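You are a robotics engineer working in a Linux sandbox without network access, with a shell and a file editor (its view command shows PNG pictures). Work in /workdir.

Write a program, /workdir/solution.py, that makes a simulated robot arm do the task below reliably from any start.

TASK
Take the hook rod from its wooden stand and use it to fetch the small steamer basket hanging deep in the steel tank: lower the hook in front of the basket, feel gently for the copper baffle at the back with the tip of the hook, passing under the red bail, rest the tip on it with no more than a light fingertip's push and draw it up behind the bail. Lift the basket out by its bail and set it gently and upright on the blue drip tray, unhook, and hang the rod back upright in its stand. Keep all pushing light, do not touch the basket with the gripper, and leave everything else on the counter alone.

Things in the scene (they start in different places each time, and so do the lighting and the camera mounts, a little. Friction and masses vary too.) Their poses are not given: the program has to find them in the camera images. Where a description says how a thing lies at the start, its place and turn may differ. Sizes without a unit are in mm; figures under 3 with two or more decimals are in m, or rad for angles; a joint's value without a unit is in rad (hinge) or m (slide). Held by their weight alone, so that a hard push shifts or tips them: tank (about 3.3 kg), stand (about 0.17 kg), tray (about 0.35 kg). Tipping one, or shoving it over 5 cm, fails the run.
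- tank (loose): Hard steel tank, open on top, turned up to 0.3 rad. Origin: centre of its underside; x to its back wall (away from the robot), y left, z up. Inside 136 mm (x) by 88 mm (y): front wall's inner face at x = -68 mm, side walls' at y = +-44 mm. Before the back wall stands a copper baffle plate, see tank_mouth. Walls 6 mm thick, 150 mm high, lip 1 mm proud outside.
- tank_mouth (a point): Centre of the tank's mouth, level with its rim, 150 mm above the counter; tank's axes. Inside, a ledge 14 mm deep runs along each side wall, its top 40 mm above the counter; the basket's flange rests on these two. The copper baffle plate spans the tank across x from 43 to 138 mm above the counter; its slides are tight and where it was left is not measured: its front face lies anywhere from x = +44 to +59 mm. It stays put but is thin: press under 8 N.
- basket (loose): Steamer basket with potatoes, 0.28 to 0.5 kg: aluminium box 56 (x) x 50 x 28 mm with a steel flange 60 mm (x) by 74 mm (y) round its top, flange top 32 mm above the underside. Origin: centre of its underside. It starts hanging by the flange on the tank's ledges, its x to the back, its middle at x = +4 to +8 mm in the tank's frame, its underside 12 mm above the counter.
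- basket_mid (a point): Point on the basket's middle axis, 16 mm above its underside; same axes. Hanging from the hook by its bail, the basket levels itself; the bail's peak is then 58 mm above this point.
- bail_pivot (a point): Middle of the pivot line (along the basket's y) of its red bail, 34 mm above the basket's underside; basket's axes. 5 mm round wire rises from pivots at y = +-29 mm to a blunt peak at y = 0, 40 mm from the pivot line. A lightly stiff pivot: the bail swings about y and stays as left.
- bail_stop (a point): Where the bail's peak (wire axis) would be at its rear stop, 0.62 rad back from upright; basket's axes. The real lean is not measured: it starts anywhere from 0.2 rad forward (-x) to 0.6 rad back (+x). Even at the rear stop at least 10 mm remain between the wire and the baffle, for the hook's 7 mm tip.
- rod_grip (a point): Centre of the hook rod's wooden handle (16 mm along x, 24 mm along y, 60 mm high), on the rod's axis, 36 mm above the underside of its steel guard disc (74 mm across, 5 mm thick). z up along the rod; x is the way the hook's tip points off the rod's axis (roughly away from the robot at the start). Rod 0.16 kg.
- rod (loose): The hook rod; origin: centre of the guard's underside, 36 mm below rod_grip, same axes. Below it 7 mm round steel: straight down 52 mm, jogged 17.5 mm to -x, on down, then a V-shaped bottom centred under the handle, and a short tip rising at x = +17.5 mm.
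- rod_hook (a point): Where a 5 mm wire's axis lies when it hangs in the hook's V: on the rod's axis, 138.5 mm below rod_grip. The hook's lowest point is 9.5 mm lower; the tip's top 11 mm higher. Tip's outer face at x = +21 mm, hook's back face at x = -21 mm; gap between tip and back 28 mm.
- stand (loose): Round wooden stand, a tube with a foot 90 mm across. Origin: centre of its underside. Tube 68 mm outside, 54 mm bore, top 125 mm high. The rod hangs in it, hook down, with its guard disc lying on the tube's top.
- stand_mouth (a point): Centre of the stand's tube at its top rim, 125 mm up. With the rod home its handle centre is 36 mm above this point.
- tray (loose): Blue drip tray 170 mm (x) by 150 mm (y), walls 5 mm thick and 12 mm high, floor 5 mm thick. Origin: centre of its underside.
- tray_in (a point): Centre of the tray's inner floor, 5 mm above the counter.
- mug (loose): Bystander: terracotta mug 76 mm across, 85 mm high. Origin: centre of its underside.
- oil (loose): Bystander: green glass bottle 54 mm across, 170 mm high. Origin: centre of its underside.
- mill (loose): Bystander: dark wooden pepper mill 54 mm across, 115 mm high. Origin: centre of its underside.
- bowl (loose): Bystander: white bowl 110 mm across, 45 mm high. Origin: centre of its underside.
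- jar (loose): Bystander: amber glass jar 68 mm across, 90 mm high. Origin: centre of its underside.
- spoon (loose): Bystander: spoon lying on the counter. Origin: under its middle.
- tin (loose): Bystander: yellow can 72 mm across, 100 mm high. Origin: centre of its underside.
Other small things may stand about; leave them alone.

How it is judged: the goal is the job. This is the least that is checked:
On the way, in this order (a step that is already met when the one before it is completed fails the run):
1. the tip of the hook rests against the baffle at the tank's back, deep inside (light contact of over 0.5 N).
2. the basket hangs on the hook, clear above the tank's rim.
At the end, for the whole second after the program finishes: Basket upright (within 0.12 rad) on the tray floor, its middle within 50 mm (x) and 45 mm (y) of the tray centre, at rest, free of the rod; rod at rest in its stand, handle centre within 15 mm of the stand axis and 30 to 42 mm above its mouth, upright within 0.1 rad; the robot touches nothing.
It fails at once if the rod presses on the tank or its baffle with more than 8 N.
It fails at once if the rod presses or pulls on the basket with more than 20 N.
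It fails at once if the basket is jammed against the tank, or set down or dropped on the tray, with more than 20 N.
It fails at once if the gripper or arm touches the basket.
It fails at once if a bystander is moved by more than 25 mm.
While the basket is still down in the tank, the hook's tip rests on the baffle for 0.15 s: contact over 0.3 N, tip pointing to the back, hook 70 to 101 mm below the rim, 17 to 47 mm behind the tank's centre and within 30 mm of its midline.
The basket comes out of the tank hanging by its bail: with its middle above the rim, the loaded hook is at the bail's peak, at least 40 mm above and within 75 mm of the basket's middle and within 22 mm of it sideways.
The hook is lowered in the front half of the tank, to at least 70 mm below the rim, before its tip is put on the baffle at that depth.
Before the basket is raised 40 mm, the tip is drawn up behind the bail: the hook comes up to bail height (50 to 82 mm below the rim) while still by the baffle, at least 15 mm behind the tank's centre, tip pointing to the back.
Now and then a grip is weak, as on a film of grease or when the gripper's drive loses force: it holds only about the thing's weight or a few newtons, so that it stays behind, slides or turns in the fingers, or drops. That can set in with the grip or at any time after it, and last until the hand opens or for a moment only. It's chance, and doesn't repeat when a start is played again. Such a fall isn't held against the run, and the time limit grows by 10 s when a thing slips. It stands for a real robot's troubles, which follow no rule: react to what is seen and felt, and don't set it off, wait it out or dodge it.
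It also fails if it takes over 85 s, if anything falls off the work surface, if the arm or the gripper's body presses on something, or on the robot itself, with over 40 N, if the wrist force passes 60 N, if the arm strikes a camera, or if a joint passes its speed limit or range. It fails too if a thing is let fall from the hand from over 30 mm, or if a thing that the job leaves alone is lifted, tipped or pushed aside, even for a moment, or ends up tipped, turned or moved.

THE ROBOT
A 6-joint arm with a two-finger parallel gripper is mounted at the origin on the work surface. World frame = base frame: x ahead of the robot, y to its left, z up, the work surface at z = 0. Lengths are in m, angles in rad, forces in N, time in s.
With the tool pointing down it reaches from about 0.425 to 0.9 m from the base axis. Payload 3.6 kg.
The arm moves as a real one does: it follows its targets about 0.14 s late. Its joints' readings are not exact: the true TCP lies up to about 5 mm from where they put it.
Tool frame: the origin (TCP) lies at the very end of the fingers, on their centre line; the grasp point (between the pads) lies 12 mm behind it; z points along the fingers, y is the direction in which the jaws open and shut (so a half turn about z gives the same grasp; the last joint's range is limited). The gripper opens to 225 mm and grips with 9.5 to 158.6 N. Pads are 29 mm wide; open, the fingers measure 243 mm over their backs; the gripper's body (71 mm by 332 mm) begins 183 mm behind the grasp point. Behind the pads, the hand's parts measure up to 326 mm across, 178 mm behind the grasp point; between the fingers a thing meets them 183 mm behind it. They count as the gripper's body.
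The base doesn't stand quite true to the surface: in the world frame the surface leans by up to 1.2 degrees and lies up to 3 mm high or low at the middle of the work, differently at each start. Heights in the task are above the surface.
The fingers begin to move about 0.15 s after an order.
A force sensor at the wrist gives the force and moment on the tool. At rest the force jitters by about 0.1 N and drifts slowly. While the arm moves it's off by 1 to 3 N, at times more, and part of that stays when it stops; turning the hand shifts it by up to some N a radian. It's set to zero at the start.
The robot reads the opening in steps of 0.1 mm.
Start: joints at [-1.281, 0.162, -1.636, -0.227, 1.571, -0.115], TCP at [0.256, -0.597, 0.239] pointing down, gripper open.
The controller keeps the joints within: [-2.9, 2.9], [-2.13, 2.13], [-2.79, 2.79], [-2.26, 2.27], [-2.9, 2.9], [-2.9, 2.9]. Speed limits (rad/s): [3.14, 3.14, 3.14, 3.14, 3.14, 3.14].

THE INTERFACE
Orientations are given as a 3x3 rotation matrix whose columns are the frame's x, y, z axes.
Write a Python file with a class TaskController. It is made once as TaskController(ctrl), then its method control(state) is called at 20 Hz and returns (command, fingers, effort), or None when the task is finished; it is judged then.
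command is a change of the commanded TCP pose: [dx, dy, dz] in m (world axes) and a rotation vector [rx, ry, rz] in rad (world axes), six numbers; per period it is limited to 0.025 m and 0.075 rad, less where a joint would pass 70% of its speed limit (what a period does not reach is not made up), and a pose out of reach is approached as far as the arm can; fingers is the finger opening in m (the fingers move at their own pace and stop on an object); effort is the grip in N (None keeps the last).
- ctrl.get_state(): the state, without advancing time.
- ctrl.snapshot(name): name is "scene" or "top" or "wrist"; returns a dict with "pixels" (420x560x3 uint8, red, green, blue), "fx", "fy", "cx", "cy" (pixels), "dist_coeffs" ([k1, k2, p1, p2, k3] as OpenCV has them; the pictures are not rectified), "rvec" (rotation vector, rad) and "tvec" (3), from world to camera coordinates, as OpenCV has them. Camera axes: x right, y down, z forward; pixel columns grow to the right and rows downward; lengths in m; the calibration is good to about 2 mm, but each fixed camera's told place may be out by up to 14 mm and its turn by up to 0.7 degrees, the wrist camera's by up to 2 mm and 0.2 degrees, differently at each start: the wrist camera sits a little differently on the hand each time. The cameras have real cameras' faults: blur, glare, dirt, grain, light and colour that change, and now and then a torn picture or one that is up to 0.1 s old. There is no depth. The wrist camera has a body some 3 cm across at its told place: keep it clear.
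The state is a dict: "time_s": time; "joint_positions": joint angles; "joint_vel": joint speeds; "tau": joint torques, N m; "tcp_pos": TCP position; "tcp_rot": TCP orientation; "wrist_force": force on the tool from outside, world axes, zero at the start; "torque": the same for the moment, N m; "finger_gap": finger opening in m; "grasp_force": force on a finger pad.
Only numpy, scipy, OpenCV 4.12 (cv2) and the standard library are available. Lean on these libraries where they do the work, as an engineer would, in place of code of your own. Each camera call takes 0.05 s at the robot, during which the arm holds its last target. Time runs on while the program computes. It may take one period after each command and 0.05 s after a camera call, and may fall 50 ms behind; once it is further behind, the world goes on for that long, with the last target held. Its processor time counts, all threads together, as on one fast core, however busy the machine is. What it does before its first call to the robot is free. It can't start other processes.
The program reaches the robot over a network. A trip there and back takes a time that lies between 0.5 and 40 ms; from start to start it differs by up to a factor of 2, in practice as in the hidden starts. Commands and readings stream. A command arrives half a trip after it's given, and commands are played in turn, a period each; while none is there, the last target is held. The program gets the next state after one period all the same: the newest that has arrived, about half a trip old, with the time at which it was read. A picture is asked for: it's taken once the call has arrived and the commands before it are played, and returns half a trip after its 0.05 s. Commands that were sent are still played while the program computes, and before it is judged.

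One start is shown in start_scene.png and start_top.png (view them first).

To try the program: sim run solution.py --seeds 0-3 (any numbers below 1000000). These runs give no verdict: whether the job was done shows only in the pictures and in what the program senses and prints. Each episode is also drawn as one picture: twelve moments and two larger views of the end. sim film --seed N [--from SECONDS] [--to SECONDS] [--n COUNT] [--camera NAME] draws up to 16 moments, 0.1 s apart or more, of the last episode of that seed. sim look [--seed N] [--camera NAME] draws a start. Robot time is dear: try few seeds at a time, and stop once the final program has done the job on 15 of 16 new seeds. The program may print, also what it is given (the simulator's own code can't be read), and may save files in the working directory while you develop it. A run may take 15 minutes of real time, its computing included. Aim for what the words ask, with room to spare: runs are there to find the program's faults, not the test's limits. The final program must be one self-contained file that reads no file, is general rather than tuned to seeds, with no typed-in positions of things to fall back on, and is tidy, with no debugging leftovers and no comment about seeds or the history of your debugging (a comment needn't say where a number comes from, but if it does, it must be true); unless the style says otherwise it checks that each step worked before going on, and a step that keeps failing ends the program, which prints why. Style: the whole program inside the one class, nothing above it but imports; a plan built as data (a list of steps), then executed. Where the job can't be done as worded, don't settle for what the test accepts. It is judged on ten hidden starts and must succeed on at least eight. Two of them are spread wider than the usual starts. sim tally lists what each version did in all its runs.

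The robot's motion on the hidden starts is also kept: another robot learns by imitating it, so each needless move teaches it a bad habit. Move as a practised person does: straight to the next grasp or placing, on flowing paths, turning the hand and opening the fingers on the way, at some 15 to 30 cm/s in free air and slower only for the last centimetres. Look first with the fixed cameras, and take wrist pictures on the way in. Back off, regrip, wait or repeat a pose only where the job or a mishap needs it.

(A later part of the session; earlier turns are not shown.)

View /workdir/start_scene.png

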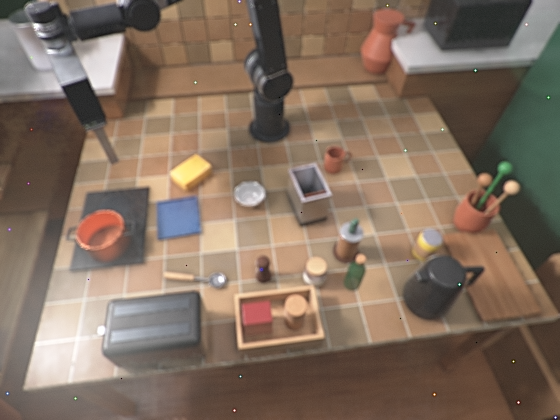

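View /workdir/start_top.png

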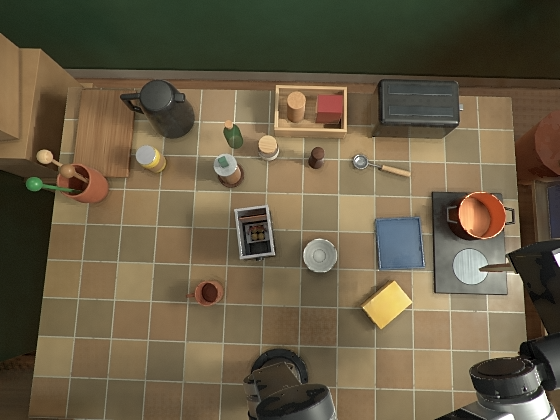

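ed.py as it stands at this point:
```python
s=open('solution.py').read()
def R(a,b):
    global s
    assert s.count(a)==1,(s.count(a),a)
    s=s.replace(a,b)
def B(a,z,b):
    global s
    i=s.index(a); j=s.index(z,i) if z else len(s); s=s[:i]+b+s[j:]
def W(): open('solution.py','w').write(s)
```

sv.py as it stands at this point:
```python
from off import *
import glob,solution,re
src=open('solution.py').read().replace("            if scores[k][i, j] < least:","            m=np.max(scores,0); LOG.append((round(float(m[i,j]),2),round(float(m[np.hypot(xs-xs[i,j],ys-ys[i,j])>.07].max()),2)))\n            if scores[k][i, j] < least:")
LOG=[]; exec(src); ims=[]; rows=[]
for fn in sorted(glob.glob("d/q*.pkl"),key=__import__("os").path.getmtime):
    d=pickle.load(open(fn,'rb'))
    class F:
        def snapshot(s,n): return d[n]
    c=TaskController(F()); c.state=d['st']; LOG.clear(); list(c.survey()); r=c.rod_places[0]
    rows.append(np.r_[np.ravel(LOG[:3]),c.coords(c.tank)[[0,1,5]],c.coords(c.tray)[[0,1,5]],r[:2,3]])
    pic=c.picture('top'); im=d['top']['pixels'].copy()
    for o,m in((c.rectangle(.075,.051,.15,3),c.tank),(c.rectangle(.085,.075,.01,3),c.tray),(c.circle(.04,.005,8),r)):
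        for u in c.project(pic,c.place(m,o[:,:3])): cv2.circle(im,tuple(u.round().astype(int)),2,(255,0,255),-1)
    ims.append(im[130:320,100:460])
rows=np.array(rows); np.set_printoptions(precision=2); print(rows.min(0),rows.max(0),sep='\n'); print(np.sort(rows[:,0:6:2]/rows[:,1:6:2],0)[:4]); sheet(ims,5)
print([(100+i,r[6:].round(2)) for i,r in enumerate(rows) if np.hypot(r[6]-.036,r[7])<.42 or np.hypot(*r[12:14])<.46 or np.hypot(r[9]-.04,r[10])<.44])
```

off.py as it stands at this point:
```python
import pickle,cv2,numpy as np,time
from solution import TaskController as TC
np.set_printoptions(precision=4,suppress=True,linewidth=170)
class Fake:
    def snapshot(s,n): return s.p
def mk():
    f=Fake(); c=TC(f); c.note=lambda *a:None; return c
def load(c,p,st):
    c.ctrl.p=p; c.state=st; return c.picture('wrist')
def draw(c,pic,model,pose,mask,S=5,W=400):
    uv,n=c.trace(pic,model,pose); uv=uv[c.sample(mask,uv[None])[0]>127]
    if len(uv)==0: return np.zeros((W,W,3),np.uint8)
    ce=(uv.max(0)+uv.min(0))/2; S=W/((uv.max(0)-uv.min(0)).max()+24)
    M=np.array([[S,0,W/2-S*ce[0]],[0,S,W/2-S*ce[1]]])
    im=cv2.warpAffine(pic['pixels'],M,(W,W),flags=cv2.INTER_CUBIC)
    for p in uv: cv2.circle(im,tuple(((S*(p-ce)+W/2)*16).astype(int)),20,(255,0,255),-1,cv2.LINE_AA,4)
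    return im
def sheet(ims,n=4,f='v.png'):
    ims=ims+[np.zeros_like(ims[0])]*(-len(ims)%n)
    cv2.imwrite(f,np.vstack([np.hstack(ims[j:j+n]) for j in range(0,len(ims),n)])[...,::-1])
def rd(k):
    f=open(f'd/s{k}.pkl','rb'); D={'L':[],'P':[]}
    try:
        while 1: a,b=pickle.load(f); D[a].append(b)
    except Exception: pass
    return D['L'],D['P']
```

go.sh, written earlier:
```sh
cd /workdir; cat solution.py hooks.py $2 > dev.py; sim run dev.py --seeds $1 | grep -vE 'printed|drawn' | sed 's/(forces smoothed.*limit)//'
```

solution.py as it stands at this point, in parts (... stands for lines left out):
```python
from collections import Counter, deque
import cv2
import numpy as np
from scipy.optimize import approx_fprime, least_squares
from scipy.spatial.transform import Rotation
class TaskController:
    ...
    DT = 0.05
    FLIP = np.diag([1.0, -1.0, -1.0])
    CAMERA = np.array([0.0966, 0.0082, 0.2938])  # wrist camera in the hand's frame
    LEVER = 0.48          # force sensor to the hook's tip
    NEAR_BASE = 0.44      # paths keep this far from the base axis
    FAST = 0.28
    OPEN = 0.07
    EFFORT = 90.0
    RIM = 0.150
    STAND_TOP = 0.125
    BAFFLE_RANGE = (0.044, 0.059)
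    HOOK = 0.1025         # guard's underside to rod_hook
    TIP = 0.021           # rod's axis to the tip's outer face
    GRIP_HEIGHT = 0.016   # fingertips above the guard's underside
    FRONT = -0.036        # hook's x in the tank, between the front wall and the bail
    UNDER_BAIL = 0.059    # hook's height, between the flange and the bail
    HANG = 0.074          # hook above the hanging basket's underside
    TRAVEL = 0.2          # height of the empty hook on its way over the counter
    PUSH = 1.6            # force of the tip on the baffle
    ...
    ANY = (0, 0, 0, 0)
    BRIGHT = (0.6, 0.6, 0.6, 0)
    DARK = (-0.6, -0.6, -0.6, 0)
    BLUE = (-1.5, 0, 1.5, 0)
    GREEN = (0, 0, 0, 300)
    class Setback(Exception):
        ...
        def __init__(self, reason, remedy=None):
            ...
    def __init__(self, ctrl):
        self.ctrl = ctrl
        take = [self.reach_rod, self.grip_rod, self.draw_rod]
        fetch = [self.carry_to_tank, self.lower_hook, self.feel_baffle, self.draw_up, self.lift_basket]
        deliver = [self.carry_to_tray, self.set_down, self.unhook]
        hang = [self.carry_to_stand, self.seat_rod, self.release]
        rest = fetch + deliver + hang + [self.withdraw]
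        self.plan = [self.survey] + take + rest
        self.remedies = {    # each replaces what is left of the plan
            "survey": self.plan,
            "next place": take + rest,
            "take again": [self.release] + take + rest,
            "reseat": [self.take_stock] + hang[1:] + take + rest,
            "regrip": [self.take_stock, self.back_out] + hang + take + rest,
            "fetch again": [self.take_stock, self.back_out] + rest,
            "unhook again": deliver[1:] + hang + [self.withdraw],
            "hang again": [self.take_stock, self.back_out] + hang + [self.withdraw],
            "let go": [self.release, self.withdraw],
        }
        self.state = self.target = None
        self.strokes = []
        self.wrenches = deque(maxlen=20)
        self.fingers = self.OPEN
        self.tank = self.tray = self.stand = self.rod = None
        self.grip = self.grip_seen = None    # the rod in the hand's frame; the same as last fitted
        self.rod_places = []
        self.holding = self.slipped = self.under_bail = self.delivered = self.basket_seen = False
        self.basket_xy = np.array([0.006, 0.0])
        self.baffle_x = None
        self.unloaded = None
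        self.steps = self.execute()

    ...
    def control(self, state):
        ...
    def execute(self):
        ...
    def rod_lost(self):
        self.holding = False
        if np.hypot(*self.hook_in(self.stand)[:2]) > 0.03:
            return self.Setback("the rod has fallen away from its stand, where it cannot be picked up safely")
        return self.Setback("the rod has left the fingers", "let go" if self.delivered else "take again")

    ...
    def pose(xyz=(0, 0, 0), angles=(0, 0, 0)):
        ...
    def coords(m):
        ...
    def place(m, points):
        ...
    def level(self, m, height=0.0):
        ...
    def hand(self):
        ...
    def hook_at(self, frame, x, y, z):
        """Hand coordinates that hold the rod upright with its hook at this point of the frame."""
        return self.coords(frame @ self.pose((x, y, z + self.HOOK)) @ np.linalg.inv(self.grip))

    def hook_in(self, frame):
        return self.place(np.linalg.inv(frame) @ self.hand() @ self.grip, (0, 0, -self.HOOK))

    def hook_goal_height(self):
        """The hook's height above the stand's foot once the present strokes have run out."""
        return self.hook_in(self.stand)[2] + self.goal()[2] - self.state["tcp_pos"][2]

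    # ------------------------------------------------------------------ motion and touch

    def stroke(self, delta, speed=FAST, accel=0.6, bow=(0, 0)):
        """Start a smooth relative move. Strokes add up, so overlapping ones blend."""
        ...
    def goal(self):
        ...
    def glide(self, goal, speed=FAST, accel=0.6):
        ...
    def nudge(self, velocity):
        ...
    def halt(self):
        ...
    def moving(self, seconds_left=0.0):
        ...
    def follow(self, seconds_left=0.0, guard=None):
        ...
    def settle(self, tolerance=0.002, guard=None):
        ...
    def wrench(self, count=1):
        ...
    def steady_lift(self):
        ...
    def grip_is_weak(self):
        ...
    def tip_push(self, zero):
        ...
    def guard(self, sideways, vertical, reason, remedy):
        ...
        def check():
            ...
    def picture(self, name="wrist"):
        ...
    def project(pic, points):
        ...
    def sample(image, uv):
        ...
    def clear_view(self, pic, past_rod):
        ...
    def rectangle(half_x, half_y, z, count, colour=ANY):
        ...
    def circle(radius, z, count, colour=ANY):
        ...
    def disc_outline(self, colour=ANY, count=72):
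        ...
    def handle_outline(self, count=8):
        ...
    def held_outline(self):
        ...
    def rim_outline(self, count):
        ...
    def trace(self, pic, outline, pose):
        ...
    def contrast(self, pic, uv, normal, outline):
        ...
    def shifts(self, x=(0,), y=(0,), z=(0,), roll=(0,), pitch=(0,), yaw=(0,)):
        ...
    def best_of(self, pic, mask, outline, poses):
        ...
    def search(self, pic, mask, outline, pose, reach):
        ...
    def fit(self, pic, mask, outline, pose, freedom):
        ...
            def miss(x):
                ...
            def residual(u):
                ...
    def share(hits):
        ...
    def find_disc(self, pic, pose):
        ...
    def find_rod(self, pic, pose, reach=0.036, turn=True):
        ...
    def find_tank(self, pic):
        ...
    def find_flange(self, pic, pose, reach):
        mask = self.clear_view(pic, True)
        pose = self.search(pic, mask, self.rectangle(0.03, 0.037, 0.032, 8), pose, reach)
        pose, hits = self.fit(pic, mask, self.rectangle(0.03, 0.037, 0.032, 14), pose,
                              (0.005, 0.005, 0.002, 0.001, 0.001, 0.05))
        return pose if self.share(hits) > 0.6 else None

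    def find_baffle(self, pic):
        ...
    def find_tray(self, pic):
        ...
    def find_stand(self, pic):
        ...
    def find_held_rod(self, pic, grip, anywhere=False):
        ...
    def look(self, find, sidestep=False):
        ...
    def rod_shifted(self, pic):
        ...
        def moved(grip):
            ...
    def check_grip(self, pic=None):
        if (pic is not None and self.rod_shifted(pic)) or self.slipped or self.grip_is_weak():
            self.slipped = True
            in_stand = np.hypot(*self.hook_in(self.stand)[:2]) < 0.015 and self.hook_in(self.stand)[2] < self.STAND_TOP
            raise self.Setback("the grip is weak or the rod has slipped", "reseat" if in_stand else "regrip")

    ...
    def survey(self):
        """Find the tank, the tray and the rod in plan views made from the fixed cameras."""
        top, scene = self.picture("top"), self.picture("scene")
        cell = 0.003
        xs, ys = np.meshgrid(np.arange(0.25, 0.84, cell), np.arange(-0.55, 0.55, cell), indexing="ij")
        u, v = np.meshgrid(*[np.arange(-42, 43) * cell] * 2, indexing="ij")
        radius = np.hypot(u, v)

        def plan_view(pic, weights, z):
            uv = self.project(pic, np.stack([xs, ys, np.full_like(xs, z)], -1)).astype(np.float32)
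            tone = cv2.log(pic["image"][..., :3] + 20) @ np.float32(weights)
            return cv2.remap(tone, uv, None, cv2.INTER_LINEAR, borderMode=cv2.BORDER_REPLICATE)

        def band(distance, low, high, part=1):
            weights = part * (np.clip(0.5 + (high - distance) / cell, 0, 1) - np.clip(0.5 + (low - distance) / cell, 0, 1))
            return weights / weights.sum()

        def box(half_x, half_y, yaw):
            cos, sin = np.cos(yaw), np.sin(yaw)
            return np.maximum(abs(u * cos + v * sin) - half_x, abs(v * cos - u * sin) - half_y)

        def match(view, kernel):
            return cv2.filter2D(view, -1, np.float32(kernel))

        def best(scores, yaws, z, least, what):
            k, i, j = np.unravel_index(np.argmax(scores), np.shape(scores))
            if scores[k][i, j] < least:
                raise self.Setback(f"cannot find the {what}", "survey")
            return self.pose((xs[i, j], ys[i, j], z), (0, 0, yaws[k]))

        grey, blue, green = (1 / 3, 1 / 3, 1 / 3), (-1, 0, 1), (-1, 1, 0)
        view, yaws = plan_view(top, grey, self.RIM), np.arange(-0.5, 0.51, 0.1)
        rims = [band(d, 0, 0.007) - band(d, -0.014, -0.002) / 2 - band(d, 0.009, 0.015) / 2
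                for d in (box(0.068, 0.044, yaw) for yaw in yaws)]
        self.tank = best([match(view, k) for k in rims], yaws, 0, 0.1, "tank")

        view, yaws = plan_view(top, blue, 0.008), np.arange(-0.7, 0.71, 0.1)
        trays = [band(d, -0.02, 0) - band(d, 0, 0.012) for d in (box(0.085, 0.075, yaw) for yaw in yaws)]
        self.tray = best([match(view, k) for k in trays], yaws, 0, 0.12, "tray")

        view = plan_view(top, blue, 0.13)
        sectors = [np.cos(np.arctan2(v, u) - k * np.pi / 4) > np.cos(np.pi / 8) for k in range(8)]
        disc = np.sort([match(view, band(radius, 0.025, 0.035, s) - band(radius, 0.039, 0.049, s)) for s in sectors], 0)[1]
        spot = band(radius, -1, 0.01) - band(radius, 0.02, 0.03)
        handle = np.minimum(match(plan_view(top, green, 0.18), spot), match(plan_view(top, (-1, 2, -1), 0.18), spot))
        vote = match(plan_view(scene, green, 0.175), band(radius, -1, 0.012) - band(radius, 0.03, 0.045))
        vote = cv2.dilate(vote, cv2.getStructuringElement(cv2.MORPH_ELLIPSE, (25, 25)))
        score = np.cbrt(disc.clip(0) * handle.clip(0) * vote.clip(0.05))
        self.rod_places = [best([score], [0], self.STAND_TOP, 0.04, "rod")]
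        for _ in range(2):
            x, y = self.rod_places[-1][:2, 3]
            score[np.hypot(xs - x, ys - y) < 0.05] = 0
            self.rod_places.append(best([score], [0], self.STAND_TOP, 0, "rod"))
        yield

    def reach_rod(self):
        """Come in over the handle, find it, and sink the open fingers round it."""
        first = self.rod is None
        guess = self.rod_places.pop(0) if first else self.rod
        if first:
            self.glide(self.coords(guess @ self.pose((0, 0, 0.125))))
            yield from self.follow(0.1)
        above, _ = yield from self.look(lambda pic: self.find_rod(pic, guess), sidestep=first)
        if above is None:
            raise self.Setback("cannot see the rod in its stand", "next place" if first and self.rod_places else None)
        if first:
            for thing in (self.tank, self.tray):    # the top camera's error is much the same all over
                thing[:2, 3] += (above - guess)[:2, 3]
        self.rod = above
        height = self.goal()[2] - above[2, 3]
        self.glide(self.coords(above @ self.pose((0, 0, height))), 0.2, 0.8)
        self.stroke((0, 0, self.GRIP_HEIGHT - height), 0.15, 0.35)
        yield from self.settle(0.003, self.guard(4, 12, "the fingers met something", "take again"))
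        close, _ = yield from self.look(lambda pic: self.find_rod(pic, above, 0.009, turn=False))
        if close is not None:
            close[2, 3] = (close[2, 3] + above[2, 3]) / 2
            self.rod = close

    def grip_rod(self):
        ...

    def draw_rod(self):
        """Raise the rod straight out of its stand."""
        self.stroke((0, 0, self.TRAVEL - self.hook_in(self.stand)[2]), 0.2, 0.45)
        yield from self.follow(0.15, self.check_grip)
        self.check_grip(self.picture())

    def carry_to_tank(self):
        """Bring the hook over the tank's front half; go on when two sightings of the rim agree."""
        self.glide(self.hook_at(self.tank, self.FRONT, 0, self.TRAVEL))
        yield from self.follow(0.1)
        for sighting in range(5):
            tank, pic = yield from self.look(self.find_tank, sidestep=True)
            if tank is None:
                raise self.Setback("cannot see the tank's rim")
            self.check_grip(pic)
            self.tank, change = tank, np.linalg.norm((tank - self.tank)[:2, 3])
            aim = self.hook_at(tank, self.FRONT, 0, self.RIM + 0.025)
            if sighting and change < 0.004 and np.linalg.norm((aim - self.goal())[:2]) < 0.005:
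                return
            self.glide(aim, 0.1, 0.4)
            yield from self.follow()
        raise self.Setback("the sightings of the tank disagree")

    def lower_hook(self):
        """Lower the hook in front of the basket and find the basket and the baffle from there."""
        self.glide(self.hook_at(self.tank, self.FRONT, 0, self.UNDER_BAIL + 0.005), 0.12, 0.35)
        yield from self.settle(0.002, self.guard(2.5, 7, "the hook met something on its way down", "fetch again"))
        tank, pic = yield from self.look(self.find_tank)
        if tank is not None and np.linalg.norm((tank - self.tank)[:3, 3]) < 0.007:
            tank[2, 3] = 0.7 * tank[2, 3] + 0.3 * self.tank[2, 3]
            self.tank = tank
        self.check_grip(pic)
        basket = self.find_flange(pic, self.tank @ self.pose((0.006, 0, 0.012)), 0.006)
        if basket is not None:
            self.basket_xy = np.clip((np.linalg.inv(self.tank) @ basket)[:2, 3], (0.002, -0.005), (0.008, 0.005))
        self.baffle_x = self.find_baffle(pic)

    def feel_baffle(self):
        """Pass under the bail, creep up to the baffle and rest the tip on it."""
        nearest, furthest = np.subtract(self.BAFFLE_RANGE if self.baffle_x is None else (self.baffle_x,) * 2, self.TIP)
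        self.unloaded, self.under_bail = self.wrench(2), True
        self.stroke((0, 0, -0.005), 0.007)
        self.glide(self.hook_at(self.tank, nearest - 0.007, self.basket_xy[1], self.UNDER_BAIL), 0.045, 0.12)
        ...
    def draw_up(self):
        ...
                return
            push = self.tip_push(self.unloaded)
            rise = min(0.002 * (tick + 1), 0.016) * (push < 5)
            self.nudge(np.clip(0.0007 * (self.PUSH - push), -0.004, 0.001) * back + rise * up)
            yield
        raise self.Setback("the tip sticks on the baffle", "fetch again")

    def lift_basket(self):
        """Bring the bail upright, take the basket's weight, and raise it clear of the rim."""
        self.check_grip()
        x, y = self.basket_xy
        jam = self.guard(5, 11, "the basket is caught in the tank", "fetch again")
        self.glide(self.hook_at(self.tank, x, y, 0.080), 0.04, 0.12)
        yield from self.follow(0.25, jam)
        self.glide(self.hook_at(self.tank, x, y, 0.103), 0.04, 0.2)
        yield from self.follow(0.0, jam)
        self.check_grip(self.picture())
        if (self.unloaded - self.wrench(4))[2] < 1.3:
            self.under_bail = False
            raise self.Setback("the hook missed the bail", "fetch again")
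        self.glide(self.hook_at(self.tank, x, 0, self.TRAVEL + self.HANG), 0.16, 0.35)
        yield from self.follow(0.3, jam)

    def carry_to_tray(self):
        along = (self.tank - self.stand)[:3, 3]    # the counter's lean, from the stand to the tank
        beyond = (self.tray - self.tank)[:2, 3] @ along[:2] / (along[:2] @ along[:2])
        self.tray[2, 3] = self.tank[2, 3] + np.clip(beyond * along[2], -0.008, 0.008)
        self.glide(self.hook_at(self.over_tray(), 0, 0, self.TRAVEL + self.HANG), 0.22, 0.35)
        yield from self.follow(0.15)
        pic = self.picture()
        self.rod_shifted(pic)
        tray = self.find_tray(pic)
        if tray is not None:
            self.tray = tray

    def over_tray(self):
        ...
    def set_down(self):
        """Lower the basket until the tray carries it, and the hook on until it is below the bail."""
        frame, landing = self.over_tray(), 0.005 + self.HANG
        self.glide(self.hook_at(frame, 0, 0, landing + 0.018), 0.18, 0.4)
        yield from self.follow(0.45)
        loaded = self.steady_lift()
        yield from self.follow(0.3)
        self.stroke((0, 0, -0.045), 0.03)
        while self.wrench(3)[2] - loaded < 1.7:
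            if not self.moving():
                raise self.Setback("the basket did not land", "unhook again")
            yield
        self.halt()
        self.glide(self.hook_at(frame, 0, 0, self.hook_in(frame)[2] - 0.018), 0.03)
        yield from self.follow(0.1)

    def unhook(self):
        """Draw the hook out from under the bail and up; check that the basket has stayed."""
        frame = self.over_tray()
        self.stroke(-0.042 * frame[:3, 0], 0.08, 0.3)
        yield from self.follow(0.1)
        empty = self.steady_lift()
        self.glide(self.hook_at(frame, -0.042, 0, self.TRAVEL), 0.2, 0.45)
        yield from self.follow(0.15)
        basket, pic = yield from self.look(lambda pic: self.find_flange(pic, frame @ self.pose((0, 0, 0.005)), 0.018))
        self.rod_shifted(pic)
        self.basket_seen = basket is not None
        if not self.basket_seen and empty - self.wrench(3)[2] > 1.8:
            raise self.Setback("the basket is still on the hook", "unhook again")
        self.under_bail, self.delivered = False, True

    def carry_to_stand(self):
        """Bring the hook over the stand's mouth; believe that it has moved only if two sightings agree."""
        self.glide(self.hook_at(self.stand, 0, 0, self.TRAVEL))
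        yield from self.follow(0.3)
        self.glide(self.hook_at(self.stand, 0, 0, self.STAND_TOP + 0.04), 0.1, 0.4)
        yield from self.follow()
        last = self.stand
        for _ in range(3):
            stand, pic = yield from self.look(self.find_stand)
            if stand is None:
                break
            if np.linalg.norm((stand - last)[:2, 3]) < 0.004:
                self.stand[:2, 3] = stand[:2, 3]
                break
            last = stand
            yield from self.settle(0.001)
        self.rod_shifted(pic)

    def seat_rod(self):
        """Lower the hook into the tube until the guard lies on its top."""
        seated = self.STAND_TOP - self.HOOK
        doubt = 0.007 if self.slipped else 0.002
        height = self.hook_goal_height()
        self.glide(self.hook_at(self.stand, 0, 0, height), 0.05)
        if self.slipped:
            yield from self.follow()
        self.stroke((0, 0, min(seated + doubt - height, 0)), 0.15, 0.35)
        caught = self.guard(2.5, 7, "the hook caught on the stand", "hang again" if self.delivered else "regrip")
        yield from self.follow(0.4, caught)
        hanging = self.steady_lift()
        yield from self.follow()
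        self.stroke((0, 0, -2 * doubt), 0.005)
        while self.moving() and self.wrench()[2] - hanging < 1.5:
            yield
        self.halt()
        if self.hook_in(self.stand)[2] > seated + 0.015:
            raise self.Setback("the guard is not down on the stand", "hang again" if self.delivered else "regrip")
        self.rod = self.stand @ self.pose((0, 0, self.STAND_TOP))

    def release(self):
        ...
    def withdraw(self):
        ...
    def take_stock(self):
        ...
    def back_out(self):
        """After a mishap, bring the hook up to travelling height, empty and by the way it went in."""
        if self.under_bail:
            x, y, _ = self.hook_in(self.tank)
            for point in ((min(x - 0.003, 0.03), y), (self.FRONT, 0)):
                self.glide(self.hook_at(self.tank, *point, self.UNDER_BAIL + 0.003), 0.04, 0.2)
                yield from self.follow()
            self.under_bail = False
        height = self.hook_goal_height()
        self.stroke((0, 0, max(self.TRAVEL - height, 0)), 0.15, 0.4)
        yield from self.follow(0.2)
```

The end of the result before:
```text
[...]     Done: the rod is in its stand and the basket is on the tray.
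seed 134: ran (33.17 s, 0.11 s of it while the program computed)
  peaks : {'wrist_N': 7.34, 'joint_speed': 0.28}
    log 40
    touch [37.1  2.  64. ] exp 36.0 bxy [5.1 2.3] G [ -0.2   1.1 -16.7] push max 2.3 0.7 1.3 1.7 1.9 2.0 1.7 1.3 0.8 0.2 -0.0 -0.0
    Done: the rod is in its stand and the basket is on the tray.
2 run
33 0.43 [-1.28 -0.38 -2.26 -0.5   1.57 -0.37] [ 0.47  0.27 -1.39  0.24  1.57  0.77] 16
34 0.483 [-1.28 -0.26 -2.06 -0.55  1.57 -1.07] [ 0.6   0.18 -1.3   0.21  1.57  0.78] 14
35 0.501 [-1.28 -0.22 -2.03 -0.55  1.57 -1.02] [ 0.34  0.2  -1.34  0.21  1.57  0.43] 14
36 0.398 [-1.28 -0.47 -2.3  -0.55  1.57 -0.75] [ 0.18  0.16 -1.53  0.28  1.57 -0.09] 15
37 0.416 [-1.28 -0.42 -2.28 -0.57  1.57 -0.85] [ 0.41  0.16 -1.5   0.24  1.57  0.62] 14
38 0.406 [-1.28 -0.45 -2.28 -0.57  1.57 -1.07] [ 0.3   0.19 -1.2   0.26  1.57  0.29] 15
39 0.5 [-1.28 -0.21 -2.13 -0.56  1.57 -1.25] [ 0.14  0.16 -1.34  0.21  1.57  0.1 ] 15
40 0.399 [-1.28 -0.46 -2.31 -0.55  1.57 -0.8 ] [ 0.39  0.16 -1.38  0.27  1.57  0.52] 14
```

```bash
cd /workdir; python3 - <<'E'
from ed import *
R("np.arange(0.25, 0.84, cell), np.arange(-0.55, 0.55, cell)","np.arange(0.22, 0.9, cell), np.arange(-0.6, 0.6, cell)")
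R("        radius = np.hypot(u, v)\n","        radius = np.hypot(u, v)\n        in_reach = (xs > 0.3) & (xs < 0.8) & (abs(ys) < 0.5) & (np.hypot(xs, ys) < 0.87)\n")
R("return cv2.filter2D(view, -1, np.float32(kernel))","return cv2.filter2D(view, -1, np.float32(kernel)) * in_reach")
W()
E
python3 sv.py | head -6; python3 - <<'E'
from off import *
import collections
np.set_printoptions(precision=1)
for k in list(range(5,17))+list(range(33,41)):
    L,P=rd(k); out=[]
    for n in ('draw_rod','lower_hook','feel_baffle','lift_basket','set_down','unhook','seat_rod'):
        S=[l for l in L if l[3]==n]
        if n=='feel_baffle': S=[l for l in S if l[2][0]<.017]
        if n=='lift_basket': S=S[10:]
        if n=='draw_rod': S=S[-16:]
        T=np.array([l[0]['torque'][:2] for l in S])/.48; F=np.array([l[0]['wrist_force'][2] for l in S])
        out.append('%s %.1f/%.1f'%(n[:4],np.linalg.norm(T-np.median(T,0),axis=1).max(),abs(F-np.median(F)).max()))
    S=[l for l in L if l[3]=='set_down']; F=np.array([l[0]['wrist_force'][2] for l in S]); Z=np.array([l[2][2] for l in S])*1e3
    i=np.argmax((F>F[-3:].mean()-1.3)&(Z<95))
    print(k,*out,'land %.0f'%Z[i],'low %.0f'%min(l[2][2]*1e3 for l in L if l[3]=='unhook'),[s for s,n in collections.Counter(p['step'] for p in P).items() if n>{'survey':2,'reach_rod':2,'carry_to_tank':2}.get(s,1)])
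im=np.full((900,1500,3),255,np.uint8)
for j,k in enumerate((33,36,39)):
    L,P=rd(k); t=np.array([l[0]['time_s'] for l in L]); p=np.array([l[0]['tcp_pos'] for l in L]); v=np.linalg.norm(np.diff(p,axis=0),axis=1)/np.diff(t)
    y0=290+300*j
    for g in (0,.1,.2,.3): cv2.line(im,(0,int(y0-g*800)),(1500,int(y0-g*800)),(200,200,200))
    cv2.polylines(im,[np.c_[t[1:]*44,y0-v*800].astype(np.int32)],False,(0,0,200),2)
    for a,b in zip(L,L[1:]):
        if a[3]!=b[3]: cv2.putText(im,b[3][-9:],(int(b[0]['time_s']*44),y0-255-int(b[0]['time_s']*7)%3*10),0,.4,(0,0,0))
cv2.imwrite('v.png',im)
E
```

View /workdir/v.png

```text
[ 0.32  0.1   0.31  0.12  0.1   0.06  0.42 -0.16 -0.3   0.4  -0.37 -0.3   0.39 -0.4 ]
[0.73 0.31 0.53 0.2  0.28 0.14 0.67 0.12 0.3  0.65 0.4  0.3  0.67 0.37]
[[1.84 1.83 1.11]
 [2.28 2.35 1.21]
 [2.43 2.41 1.36]
 [2.57 2.44 1.54]]
5 draw 0.3/5.1 lowe 0.1/1.7 feel 0.5/1.7 lift 0.7/4.4 set_ 0.8/4.5 unho 0.5/4.4 seat 0.3/2.1 land 83 low 63 []
6 draw 0.4/4.7 lowe 0.1/1.5 feel 0.3/2.0 lift 0.9/4.5 set_ 0.8/4.6 unho 0.7/3.2 seat 0.0/2.3 land 79 low 56 []
7 draw 0.4/3.7 lowe 0.1/2.3 feel 0.5/2.0 lift 0.5/3.5 set_ 0.8/4.2 unho 0.7/3.7 seat 0.1/2.3 land 74 low 52 []
8 draw 0.5/4.3 lowe 0.1/2.0 feel 0.3/2.2 lift 0.4/3.9 set_ 0.7/5.2 unho 0.5/4.2 seat 0.2/2.2 land 73 low 52 []
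9 draw 0.3/3.2 lowe 0.1/1.4 feel 0.3/1.9 lift 0.6/4.6 set_ 0.7/4.5 unho 0.5/4.3 seat 0.3/1.9 land 75 low 55 []
10 draw 0.3/3.8 lowe 0.0/1.7 feel 0.4/1.8 lift 0.7/3.7 set_ 0.8/4.5 unho 0.7/4.4 seat 0.2/1.9 land 78 low 57 []
11 draw 0.4/5.3 lowe 0.1/1.5 feel 0.4/1.8 lift 0.6/4.5 set_ 0.8/3.9 unho 0.5/4.9 seat 0.4/2.8 land 77 low 57 []
12 draw 0.4/4.8 lowe 0.2/2.2 feel 0.3/1.5 lift 0.7/5.4 set_ 0.8/5.4 unho 0.6/3.6 seat 0.1/1.9 land 78 low 56 []
13 draw 0.3/3.2 lowe 0.1/2.1 feel 0.4/1.8 lift 0.4/4.1 set_ 0.7/4.8 unho 0.9/4.2 seat 0.2/2.5 land 75 low 54 ['reach_rod', 'grip_rod']
14 draw 0.3/3.2 lowe 0.0/1.9 feel 0.3/1.8 lift 0.6/5.0 set_ 0.7/4.7 unho 0.6/4.4 seat 0.2/2.5 land 75 low 54 []
15 draw 0.4/4.2 lowe 0.4/1.9 feel 0.4/2.1 lift 0.5/2.8 set_ 0.7/3.9 unho 0.8/3.8 seat 0.1/1.9 land 72 low 49 []
16 draw 0.3/5.0 lowe 0.1/1.5 feel 0.2/1.7 lift 0.6/4.1 set_ 0.7/5.6 unho 0.5/5.0 seat 0.1/1.8 land 74 low 53 []
33 draw 0.1/3.5 lowe 0.2/1.6 feel 0.4/1.9 lift 0.4/3.2 set_ 0.7/3.1 unho 0.5/5.0 seat 0.3/2.0 land 78 low 58 ['carry_to_tank', 'carry_to_stand']
34 draw 0.1/3.4 lowe 0.0/1.7 feel 0.4/1.7 lift 0.5/4.4 set_ 0.7/4.2 unho 0.5/4.6 seat 0.2/2.0 land 78 low 57 []
35 draw 0.4/4.8 lowe 0.1/2.1 feel 0.4/2.0 lift 0.5/4.2 set_ 0.8/4.5 unho 0.7/4.4 seat 0.5/2.1 land 77 low 55 []
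36 draw 0.3/3.9 lowe 0.1/1.9 feel 0.4/1.8 lift 0.7/5.1 set_ 0.8/5.2 unho 0.5/4.2 seat 0.2/1.7 land 74 low 54 ['carry_to_stand']
37 draw 0.3/3.3 lowe 0.1/1.8 feel 0.2/1.7 lift 0.7/3.8 set_ 0.7/5.3 unho 0.5/4.5 seat 0.2/1.7 land 76 low 54 []
38 draw 0.4/4.0 lowe 0.1/1.5 feel 0.3/1.4 lift 0.5/5.1 set_ 0.9/4.8 unho 0.7/3.9 seat 0.5/1.9 land 77 low 55 ['carry_to_tank']
39 draw 0.4/3.1 lowe 0.3/1.9 feel 0.4/2.0 lift 0.5/4.2 set_ 0.7/3.7 unho 0.5/4.5 seat 0.5/1.8 land 77 low 55 ['carry_to_stand']
40 draw 0.4/3.9 lowe 0.2/2.0 feel 0.2/1.6 lift 0.4/3.4 set_ 0.7/3.7 unho 0.5/4.3 seat 0.0/2.1 land 77 low 57 []
```

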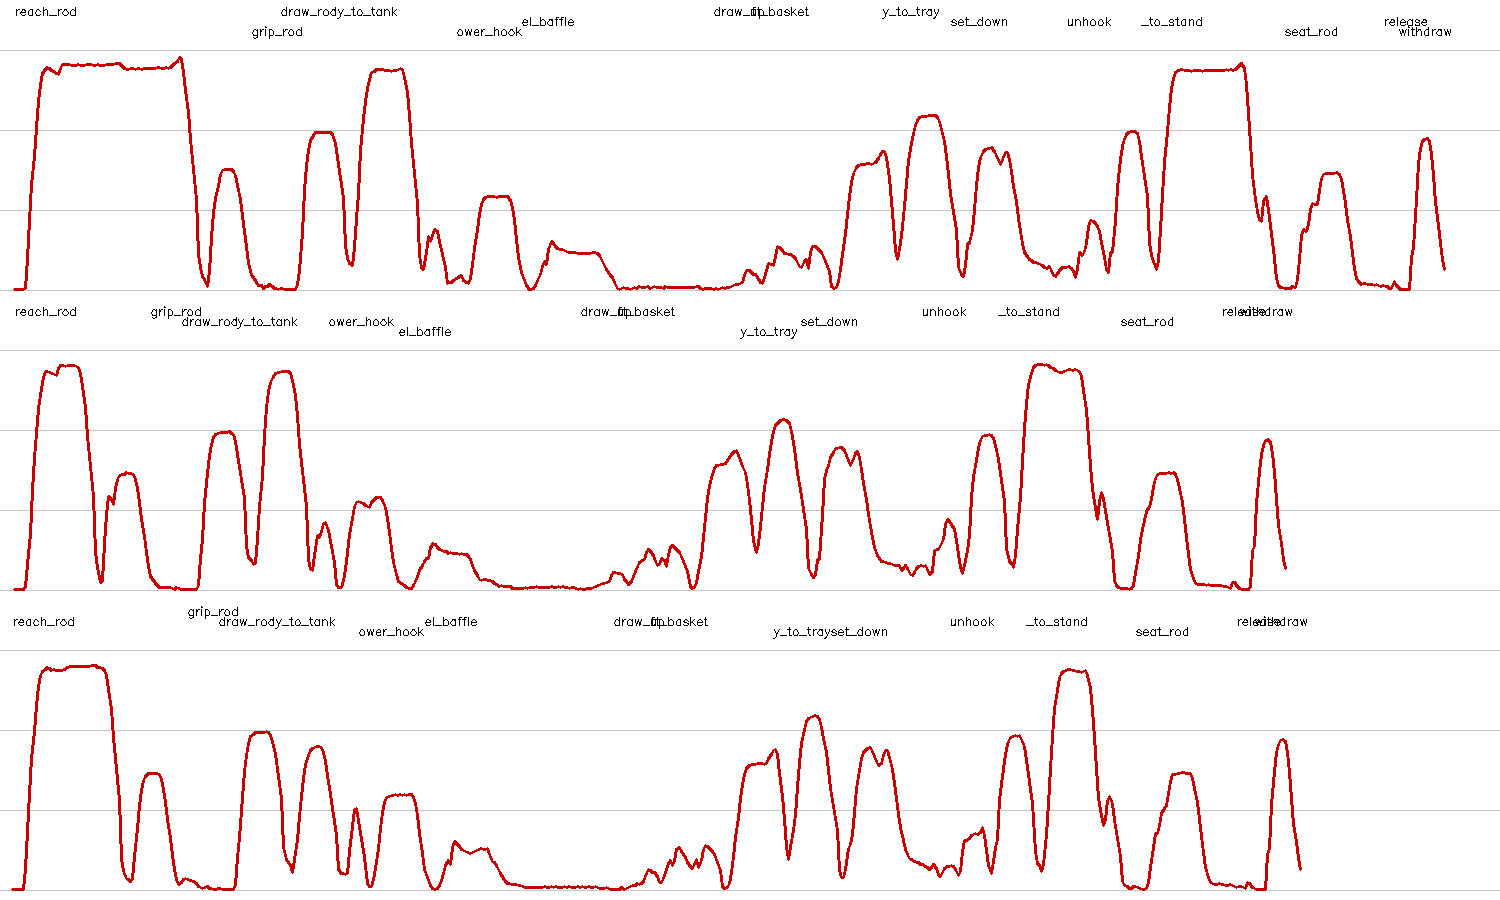

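```bash
cd /workdir; python3 - <<'E'
from off import *
c=mk(); np.set_printoptions(precision=1)
for k in list(range(5,17))+list(range(33,41)):
    L,P=rd(k); out=[]; s0=[p for p in P if p['step']=='draw_rod'][-1]['attrs']['stand']
    for p in P:
        if p['step'] in('draw_rod','carry_to_stand','withdraw'):
            pic=load(c,p['pic'],p['state']); vars(c).update(p['attrs']); c.stand=s0
            r=c.find_stand(pic) if p['step']!='withdraw' else c.find_rod(pic,c.rod,turn=False)
            out.append(p['step'][:5]+str(None if r is None else (np.linalg.inv(s0)@r)[:2,3]*1e3))
    print(k,*out)
E
```

```text
5 draw_[-0.2 -6.9] carry[-0.1 -6.7] withd[ 0.2 -7.5]
6 draw_[-1.3  0. ] carry[-1.2  0. ] withd[-0.6 -0.2]
7 draw_[-1.  -3.3] carry[-0.9 -3.1] withd[-0.4 -3.5]
8 draw_[-1.9 -1.4] carry[-1.9 -1.3] withd[-1.3 -1.8]
9 draw_[ -0.6 -11.1] carry[ -0.4 -11.1] withd[  0.1 -11.9]
10 draw_[ 3.  -2.6] carry[ 3.2 -2. ] withd[ 4.2 -2.6]
11 draw_[-0.6 -3.2] carry[-0.6 -3.4] withd[ 0.3 -3.5]
12 draw_[ 1.2 -0.1] carry[ 1.2 -0.1] withd[1.3 0.8]
13 draw_[ 2.  -1.2] carry[ 2.1 -1. ] withd[ 2.2 -2.3]
14 draw_[ 0.1 -4.9] carry[ 0.1 -4.9] withd[ 1.1 -4.9]
15 draw_[-1.3  2.6] carry[-1.2  2.4] withd[-0.4  1.7]
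16 draw_[ 1.  -0.9] carry[ 1.6 -0.9] withd[ 2.5 -0.3]
33 draw_[-1.2 -8.6] carry[-1.1 -8.5] carry[-1.2 -8.6] withd[-1.  -8.6]
34 draw_[-2.7 -2.2] carry[-2.6 -2.3] withd[-2.9 -3.3]
35 draw_[2.6 1.6] carry[2.6 2. ] withd[3.4 1.1]
36 draw_[0.1 5.8] carry[0.2 6.2] carry[0.1 6.3] withd[0.9 5.3]
37 draw_[1.  0.7] carry[1.  0.8] withd[2.1 1.2]
38 draw_[-0.9 -1.2] carry[-0.9 -1.1] withd[ 0.1 -1.2]
39 draw_[2.  6.7] carry[2.2 6.7] carry[2.1 6.6] withd[2.  5.3]
40 draw_[0.1 1.8] carry[0.3 1.7] withd[1.4 2. ]
```

```bash
cd /workdir; python3 - <<'E'
from ed import *
R('''        yield from self.follow(0.15, self.check_grip)
        self.check_grip(self.picture())
''','''        yield from self.follow(0.35, self.check_grip)
        pic = self.picture()
        self.check_grip(pic)
        stand = self.find_stand(pic)    # the rod need not have hung in its middle
        if stand is not None:
            self.stand[:2, 3] = stand[:2, 3]
''')
R('"""Raise the rod straight out of its stand."""','"""Raise the rod straight out of its stand and note where the stand is."""')
R("[:2]) < 0.015 and self.hook_in(self.stand)[2] < self.STAND_TOP","[:2]) < 0.025 and self.hook_goal_height() < self.TRAVEL + 0.06 and not self.under_bail")
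R(" and self.hook_goal_height() < self.TRAVEL + 0.06 and not self.under_bail","")
R('''            in_stand = np.hypot(*self.hook_in(self.stand)[:2]) < 0.025
            raise self.Setback("the grip is weak or the rod has slipped", "reseat" if in_stand else "regrip")''','''            raise self.Setback("the grip is weak or the rod has slipped", "reseat" if self.over_stand() else "regrip")''')
R("        if np.hypot(*self.hook_in(self.stand)[:2]) > 0.03:\n","        if not self.over_stand():\n")
R("    def hook_goal_height",'''    def over_stand(self):
        return np.hypot(*(self.hand() - self.stand)[:2, 3]) < 0.045

    def hook_goal_height''')
R('''            self.glide(aim, 0.1, 0.4)
            yield from self.follow()''','''            self.glide(aim, 0.1, 0.4)
            yield from self.follow(0.0 if sighting else 0.1)''')
R("change < 0.004 and np.linalg.norm((aim - self.goal())[:2]) < 0.005:","change < 0.006:")
R("            aim = self.hook_at(tank, self.FRONT, 0, self.RIM + 0.025)\n","")
R("self.glide(aim, 0.1, 0.4)","self.glide(self.hook_at(tank, self.FRONT, 0, self.RIM + 0.025), 0.1, 0.4)")
R('''        self.glide(self.hook_at(self.tank, self.FRONT, 0, self.UNDER_BAIL + 0.005), 0.12, 0.35)
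''','''        height = self.place(np.linalg.inv(self.tank) @ self.pose(self.goal()[:3]) @ self.grip, (0, 0, -self.HOOK))[2]
        self.glide(self.hook_at(self.tank, self.FRONT, 0, height), 0.05)
        self.glide(self.hook_at(self.tank, self.FRONT, 0, self.UNDER_BAIL + 0.005), 0.14, 0.35)
''')
R("height = self.place(np.linalg.inv(self.tank) @ self.pose(self.goal()[:3]) @ self.grip, (0, 0, -self.HOOK))[2]","height = self.hook_goal_height(self.tank)")
R('''    def hook_goal_height(self):
        """The hook's height above the stand's foot once the present strokes have run out."""
        return self.hook_in(self.stand)[2]''','''    def hook_goal_height(self, frame):
        """The hook's height in the frame once the present strokes have run out."""
        return self.hook_in(frame)[2]''')
import ed
ed.s=ed.s.replace("self.hook_goal_height()","self.hook_goal_height(self.stand)")
R('''        if tank is not None and np.linalg.norm((tank - self.tank)[:3, 3]) < 0.007:
            tank[2, 3] = 0.7 * tank[2, 3] + 0.3 * self.tank[2, 3]
''','''        if tank is not None and np.linalg.norm((tank - self.tank)[:2, 3]) < 0.007:
''')
R("settle(0.002, self.guard(2.5, 7,","settle(0.0015, self.guard(2.5, 7,")
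R("yield from self.follow(0.3, jam)","yield from self.follow(0.45, jam)")
R('''        yield from self.follow(0.15)
        pic = self.picture()
        self.rod_shifted(pic)
        tray =''','''        yield from self.follow(0.45)
        self.stroke((0, 0, 0.023 - self.TRAVEL), 0.18, 0.4)
        for _ in range(6):
            yield
        pic = self.picture()
        self.rod_shifted(pic)
        tray =''')
R("    def carry_to_tray(self):\n",'    def carry_to_tray(self):\n        """Carry the basket over to the tray and start it down, finding the tray on the way."""\n')
R("landing + 0.018), 0.18, 0.4)","landing + 0.018), 0.1, 0.3)")
R('''        yield from self.follow(0.1)
        empty =''','''        yield from self.follow(0.2)
        empty =''')
R('''0.2, 0.45)
        yield from self.follow(0.15)
        basket''','''0.2, 0.45)
        yield from self.follow(0.35)
        basket''')
R("(0.005, 0.005, 0.002, 0.001, 0.001, 0.05))","(0.005, 0.005, 0.004, 0.001, 0.001, 0.05))")
R('''0.04), 0.1, 0.4)
        yield from self.follow()''','''0.04), 0.1, 0.4)
        yield from self.follow(0.1)''')
W()
E
bash go.sh 200-203 | grep -v survey; cat > sp.py <<'E'
from off import *
import sys,collections
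im=np.full((900,1500,3),255,np.uint8)
for j,k in enumerate(sys.argv[1:]):
    L,P=rd(k); t=np.array([l[0]['time_s'] for l in L]); p=np.array([l[0]['tcp_pos'] for l in L]); v=np.linalg.norm(np.diff(p,axis=0),axis=1)/np.diff(t)
    print(k,[s for s,n in collections.Counter(p['step'] for p in P).items() if n>{'survey':2,'reach_rod':2,'carry_to_tank':2}.get(s,1)])
    y0=215+225*j
    for g in (0,.1,.2,.3): cv2.line(im,(0,int(y0-g*600)),(1500,int(y0-g*600)),(200,200,200))
    cv2.polylines(im,[np.c_[t[1:]*44,y0-v*600].astype(np.int32)],False,(0,0,200),2)
cv2.imwrite('v.png',im)
E
python3 sp.py 41 42 43 44
```

View /workdir/v.png

```text
seed 200: ran (32.62 s, 0.25 s of it while the program computed)
  peaks : {'wrist_N': 8.5, 'joint_speed': 0.28}
    log 44
    touch [33.1  0.3 63.2] exp 33.8 bxy [8.  0.5] G [ -0.3   0.8 -16.6] push max 2.3 0.9 1.4 1.7 1.9 2.1 2.0 1.7 1.4 1.0 0.6 0.9 1.5
    Done: the rod is in its stand and the basket is on the tray.
seed 201: ran (30.7 s, 0.23 s of it while the program computed)
  peaks : {'wrist_N': 7.77, 'joint_speed': 0.24}
    log 41
    touch [36.5  1.8 63.3] exp 37.0 bxy [6.1 2.1] G [ -0.1  -0.2 -16.6] push max 2.0 0.7 1.1 1.4 1.5 1.7 1.6 1.3 1.0 0.6 0.2 0.5 0.9
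    Done: the rod is in its stand and the basket is on the tray.
seed 202: ran (30.25 s, 0.2 s of it while the program computed)
  peaks : {'wrist_N': 8.01, 'joint_speed': 0.24}
    log 42
    touch [28.6  0.6 64.1] exp 27.3 bxy [6.4 0.6] G [  0.    0.3 -16.5] push max 2.1 0.7 1.2 1.6 1.6 1.8 1.8 1.4 1.2 0.7 0.3 0.8
    Done: the rod is in its stand and the basket is on the tray.
seed 203: ran (32.58 s, 0.17 s of it while the program computed)
  peaks : {'wrist_N': 8.79, 'joint_speed': 0.2}
    log 43
    touch [34.8 -2.1 63.3] exp 35.3 bxy [ 8.  -1.8] G [ -0.5  -0.9 -16.6] push max 2.2 0.8 1.3 1.6 1.8 2.0 1.8 1.4 1.1 0.7 0.3 0.0 1.1
    Done: the rod is in its stand and the basket is on the tray.
4 run
41 []
42 []
43 ['carry_to_tank']
44 []
```

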